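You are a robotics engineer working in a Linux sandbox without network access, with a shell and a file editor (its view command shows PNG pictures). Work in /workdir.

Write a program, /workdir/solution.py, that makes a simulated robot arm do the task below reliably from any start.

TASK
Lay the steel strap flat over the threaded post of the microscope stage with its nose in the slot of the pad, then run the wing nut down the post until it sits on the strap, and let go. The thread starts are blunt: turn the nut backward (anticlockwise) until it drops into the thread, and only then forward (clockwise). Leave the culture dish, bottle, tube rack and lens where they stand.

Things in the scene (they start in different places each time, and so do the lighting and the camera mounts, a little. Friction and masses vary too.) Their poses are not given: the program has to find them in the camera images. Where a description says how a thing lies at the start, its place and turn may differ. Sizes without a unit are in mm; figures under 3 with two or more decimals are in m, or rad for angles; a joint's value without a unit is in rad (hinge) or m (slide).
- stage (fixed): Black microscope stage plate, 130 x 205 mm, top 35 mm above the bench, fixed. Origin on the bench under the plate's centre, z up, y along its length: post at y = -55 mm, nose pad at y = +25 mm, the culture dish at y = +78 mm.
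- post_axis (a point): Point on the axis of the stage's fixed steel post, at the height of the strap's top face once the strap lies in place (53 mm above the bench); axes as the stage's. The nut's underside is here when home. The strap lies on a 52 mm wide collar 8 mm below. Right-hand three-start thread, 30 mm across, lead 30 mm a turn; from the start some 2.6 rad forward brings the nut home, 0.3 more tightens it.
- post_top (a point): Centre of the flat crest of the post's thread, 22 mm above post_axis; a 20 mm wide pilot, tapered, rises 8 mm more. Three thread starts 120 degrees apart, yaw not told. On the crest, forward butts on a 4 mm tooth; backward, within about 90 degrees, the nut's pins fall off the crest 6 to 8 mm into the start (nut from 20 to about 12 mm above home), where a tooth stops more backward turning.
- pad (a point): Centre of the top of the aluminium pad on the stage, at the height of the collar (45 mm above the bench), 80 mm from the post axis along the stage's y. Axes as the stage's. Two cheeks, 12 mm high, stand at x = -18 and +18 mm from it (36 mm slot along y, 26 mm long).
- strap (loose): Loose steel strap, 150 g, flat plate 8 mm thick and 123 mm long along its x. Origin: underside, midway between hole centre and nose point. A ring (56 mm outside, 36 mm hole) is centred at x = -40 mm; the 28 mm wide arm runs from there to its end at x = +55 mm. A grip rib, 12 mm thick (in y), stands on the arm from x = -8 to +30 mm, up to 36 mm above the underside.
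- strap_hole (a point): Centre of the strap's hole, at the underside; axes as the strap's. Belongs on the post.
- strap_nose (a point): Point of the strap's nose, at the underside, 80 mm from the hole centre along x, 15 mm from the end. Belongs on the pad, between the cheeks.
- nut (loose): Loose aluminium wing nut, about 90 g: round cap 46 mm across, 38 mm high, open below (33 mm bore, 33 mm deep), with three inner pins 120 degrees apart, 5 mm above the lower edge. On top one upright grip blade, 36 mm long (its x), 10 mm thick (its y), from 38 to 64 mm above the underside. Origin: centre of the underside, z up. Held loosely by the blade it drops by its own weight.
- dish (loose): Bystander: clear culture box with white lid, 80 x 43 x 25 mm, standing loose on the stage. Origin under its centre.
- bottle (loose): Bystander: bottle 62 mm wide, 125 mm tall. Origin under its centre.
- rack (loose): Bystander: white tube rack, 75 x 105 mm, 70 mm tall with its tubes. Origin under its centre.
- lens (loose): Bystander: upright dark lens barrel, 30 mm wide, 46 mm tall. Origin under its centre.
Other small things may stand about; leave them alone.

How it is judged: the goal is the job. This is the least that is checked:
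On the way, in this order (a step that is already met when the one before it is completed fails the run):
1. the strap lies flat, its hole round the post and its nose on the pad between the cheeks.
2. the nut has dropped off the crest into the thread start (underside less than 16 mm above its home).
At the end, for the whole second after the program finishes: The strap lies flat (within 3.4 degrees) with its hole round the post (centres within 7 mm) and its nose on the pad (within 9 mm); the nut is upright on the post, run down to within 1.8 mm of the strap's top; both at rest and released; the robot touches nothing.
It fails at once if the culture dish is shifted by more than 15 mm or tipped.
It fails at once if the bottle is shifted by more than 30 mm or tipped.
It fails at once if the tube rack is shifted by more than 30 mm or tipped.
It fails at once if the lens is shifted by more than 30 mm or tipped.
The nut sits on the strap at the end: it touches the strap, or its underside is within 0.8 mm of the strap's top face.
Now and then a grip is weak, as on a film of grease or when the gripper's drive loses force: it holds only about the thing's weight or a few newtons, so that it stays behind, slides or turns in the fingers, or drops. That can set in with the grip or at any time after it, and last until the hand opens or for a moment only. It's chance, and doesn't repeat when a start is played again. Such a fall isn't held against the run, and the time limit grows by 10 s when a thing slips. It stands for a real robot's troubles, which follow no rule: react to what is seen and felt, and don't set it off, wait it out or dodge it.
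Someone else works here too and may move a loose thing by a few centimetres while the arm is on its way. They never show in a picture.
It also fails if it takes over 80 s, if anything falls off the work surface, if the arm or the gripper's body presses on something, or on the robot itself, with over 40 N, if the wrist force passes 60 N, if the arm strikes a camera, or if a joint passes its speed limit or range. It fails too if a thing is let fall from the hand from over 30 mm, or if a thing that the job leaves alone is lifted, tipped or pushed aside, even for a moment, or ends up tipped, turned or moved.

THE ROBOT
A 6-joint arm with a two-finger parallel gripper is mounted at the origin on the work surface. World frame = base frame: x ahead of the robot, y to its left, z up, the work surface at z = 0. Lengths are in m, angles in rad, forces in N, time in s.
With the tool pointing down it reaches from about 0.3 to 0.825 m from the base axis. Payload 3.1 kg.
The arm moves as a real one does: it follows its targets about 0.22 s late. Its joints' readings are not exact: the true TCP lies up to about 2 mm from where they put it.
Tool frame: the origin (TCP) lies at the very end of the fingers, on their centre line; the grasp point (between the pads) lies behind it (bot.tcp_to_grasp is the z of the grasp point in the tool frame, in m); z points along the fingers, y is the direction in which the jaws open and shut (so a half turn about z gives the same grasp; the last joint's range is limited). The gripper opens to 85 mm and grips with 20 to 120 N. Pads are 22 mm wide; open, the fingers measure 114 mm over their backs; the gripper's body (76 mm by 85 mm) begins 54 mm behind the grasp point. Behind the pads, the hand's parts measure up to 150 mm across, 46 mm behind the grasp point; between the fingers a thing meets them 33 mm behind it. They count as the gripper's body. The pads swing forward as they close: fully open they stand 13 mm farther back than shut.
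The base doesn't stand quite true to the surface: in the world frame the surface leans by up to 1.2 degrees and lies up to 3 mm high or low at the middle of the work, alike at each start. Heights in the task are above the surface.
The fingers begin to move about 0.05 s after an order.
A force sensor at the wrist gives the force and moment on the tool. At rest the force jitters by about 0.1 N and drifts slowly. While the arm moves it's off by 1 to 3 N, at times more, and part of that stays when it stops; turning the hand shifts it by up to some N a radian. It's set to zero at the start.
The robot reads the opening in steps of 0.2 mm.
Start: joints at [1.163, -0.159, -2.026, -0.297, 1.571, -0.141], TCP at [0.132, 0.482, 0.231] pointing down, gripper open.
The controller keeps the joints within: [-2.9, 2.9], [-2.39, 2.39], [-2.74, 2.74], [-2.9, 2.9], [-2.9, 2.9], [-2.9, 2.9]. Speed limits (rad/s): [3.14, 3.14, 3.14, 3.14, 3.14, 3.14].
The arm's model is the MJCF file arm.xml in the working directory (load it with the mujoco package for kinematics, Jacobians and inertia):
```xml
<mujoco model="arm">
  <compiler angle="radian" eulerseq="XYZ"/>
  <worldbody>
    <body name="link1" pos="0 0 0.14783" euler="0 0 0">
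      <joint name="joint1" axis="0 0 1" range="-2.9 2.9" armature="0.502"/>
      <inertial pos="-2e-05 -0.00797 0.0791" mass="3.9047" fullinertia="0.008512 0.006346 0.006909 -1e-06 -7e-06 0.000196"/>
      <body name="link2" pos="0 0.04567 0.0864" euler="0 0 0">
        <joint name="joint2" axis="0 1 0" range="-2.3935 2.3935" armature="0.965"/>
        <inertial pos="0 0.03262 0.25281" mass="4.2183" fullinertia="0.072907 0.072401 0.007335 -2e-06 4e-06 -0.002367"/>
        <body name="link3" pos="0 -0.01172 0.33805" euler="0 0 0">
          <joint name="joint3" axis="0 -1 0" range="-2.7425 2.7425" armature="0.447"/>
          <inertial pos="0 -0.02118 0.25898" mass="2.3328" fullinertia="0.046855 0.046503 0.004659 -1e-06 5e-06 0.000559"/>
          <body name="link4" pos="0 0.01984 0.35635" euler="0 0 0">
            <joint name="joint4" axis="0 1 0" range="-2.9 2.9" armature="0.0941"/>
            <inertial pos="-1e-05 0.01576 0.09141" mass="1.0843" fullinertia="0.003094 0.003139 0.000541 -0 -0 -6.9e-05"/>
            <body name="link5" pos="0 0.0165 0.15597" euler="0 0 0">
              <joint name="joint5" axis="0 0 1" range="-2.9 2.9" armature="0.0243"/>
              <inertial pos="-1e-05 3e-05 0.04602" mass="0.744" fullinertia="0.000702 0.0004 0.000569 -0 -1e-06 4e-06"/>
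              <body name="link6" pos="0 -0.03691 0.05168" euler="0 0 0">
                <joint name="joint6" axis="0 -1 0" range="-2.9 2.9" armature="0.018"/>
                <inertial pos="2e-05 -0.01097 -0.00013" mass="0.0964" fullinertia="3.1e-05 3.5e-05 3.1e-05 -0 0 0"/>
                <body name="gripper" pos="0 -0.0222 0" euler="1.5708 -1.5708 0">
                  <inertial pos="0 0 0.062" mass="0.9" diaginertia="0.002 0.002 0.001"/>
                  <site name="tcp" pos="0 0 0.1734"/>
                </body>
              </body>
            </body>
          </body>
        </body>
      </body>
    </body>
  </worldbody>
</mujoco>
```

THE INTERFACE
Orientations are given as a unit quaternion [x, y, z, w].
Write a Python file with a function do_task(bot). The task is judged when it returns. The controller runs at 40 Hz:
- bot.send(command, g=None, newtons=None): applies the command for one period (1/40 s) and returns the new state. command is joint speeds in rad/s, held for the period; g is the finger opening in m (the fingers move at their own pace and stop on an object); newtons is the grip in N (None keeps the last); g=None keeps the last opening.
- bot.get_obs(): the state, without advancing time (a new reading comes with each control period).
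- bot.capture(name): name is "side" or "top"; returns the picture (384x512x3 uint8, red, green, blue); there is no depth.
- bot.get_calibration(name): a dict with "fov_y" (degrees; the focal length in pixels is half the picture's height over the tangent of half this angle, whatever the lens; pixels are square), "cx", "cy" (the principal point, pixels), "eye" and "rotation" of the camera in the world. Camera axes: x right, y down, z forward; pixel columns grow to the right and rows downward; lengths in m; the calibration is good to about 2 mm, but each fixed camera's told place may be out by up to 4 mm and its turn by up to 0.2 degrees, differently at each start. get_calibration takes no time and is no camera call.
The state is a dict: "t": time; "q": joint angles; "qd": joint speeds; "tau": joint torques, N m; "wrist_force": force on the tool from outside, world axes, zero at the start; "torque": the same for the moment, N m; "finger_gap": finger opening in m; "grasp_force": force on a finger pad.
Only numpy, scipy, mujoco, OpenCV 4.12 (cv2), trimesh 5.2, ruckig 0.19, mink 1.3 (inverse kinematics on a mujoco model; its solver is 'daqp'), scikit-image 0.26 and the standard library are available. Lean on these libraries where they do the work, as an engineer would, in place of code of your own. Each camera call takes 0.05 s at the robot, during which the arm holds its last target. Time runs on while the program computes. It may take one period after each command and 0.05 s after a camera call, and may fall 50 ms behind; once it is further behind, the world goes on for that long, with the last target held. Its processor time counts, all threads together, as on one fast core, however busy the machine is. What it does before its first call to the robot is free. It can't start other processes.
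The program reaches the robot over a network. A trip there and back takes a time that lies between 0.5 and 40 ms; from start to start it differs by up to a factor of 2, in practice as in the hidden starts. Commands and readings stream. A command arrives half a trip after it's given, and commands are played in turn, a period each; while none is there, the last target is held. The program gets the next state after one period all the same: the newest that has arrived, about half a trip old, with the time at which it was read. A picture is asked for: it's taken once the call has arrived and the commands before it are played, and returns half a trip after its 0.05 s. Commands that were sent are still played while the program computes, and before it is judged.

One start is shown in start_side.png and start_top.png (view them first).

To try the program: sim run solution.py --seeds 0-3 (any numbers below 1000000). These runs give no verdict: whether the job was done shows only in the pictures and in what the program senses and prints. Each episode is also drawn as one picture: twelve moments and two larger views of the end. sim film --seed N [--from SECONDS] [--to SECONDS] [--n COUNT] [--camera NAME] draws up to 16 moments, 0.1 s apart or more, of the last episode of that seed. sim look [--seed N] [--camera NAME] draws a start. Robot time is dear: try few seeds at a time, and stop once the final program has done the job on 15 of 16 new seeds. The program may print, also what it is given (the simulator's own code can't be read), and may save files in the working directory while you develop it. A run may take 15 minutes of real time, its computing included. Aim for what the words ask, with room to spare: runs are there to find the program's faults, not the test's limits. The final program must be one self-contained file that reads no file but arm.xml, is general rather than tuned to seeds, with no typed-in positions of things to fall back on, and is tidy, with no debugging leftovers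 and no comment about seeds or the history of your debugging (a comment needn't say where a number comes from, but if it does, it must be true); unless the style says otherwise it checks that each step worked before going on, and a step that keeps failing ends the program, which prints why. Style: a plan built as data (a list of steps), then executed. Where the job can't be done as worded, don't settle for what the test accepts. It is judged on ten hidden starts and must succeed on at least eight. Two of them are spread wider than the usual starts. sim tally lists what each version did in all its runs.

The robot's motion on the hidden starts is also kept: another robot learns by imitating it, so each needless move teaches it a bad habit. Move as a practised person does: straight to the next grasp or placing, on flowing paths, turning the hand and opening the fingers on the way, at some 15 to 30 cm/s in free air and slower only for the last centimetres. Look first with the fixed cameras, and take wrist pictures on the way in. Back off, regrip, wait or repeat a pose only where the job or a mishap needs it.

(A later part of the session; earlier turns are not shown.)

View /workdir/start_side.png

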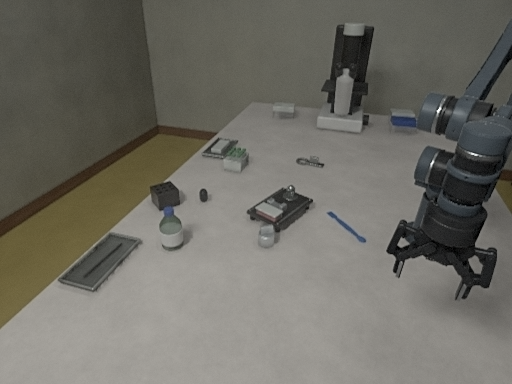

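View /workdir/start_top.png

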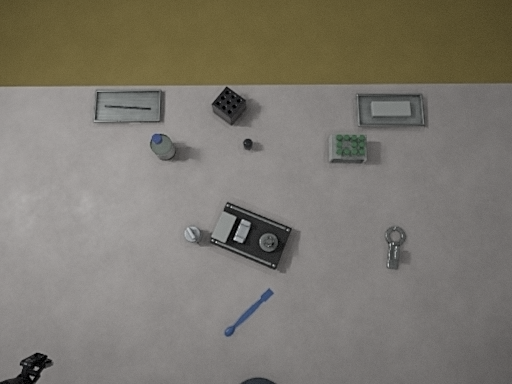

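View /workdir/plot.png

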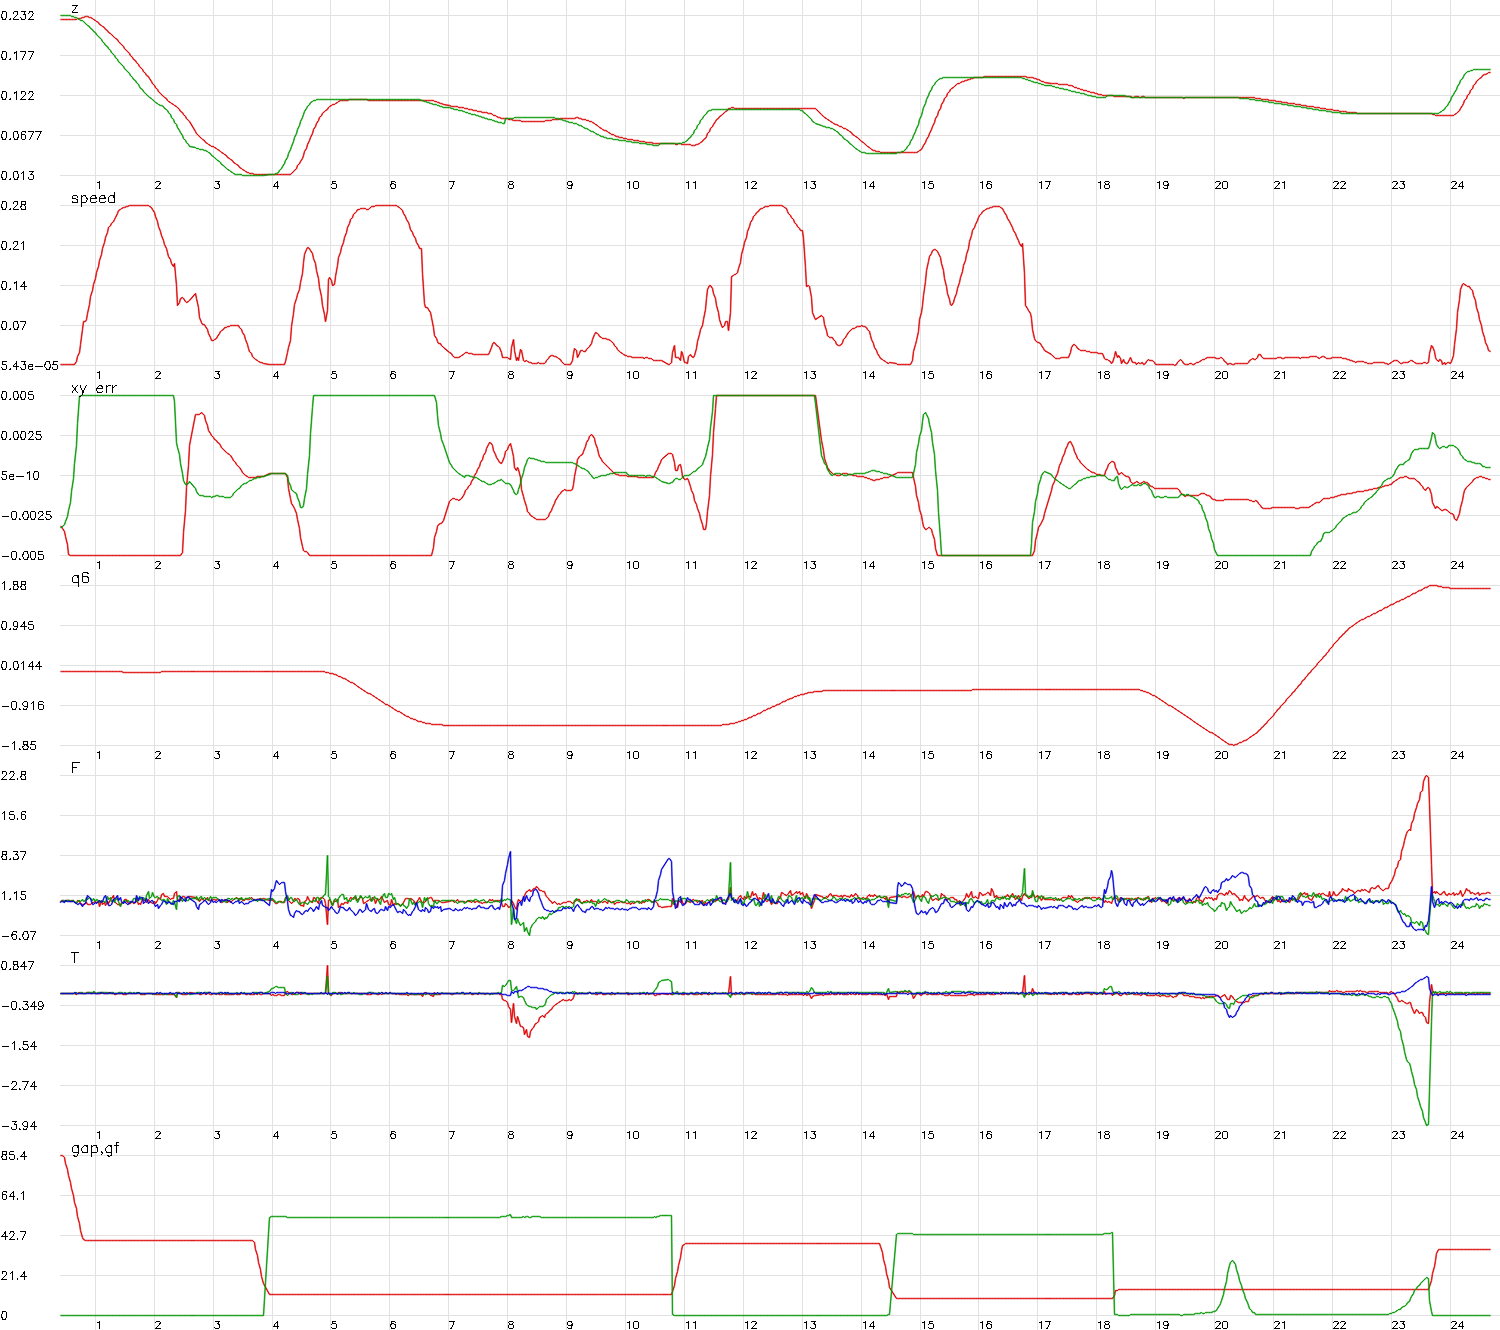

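```bash
cd /workdir; grep -e find out/3.txt; sim film --seed 3 --from 16 --to 27 --n 12 --camera side; ls logs; ls -t pics | head -3
```

```text
      find strap Sighting(pose=array([0.45  , 0.3545, 2.1752]), z=0.0, side_offset=array([-0.0035, -0.0005]), top_score=np.float32(0.38488394), side_score=np.float32(0.46499193))
      find nut Sighting(pose=array([ 0.5485, -0.198 ,  0.1542]), z=0.0, side_offset=array([-0.0003,  0.0007]), top_score=np.float32(0.40120485), side_score=np.float32(0.3420262))
      find nut Sighting(pose=array([0.6083, 0.078 , 1.6522]), z=0.035, side_offset=array([-0.0038,  0.0032]), top_score=np.float32(0.4004205), side_score=np.float32(0.18781811))
      find nut Sighting(pose=array([0.6038, 0.1212, 1.6486]), z=0.035, side_offset=array([-0.0048, -0.0183]), top_score=np.float32(0.26458842), side_score=np.float32(0.29378852))
      find nut Sighting(pose=array([0.6078, 0.0764, 1.6486]), z=0.035, side_offset=array([-0.0038,  0.0058]), top_score=np.float32(0.40656257), side_score=np.float32(0.18936661))
picture: /workdir/pics/part_0_3.png
s0.pkl
s1.pkl
s10.pkl
s2.pkl
s3.pkl
s4.pkl
s5.pkl
s6.pkl
s7.pkl
s8.pkl
s9.pkl
part_0_3.png
film_30_10.png
film_29_9.png
```

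View /workdir/pics/part_0_3.png

```bash
cd /workdir; python -c "
import cv2,glob
f=sorted(glob.glob('pics/film_*_3.png'))[-1];print(f);im=cv2.imread(f);cv2.imwrite('t.png',cv2.resize(im[675:],None,fx=1.3,fy=1.3))
im=cv2.imread('pics/part_0_3.png');print(im.shape)"; sim film --seed 3 --from 26 --to 27 --n 2 --camera top
```

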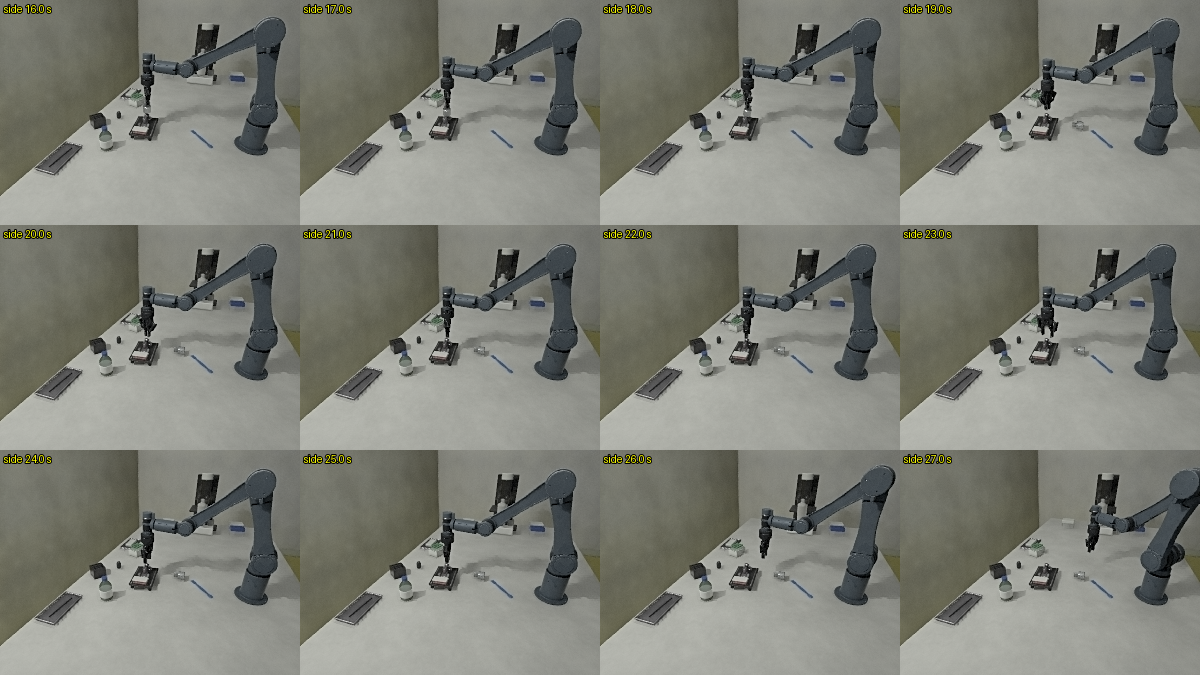

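```text
pics/film_26_3.png
(675, 1200, 3)
picture: /workdir/pics/part_1_3.png
```

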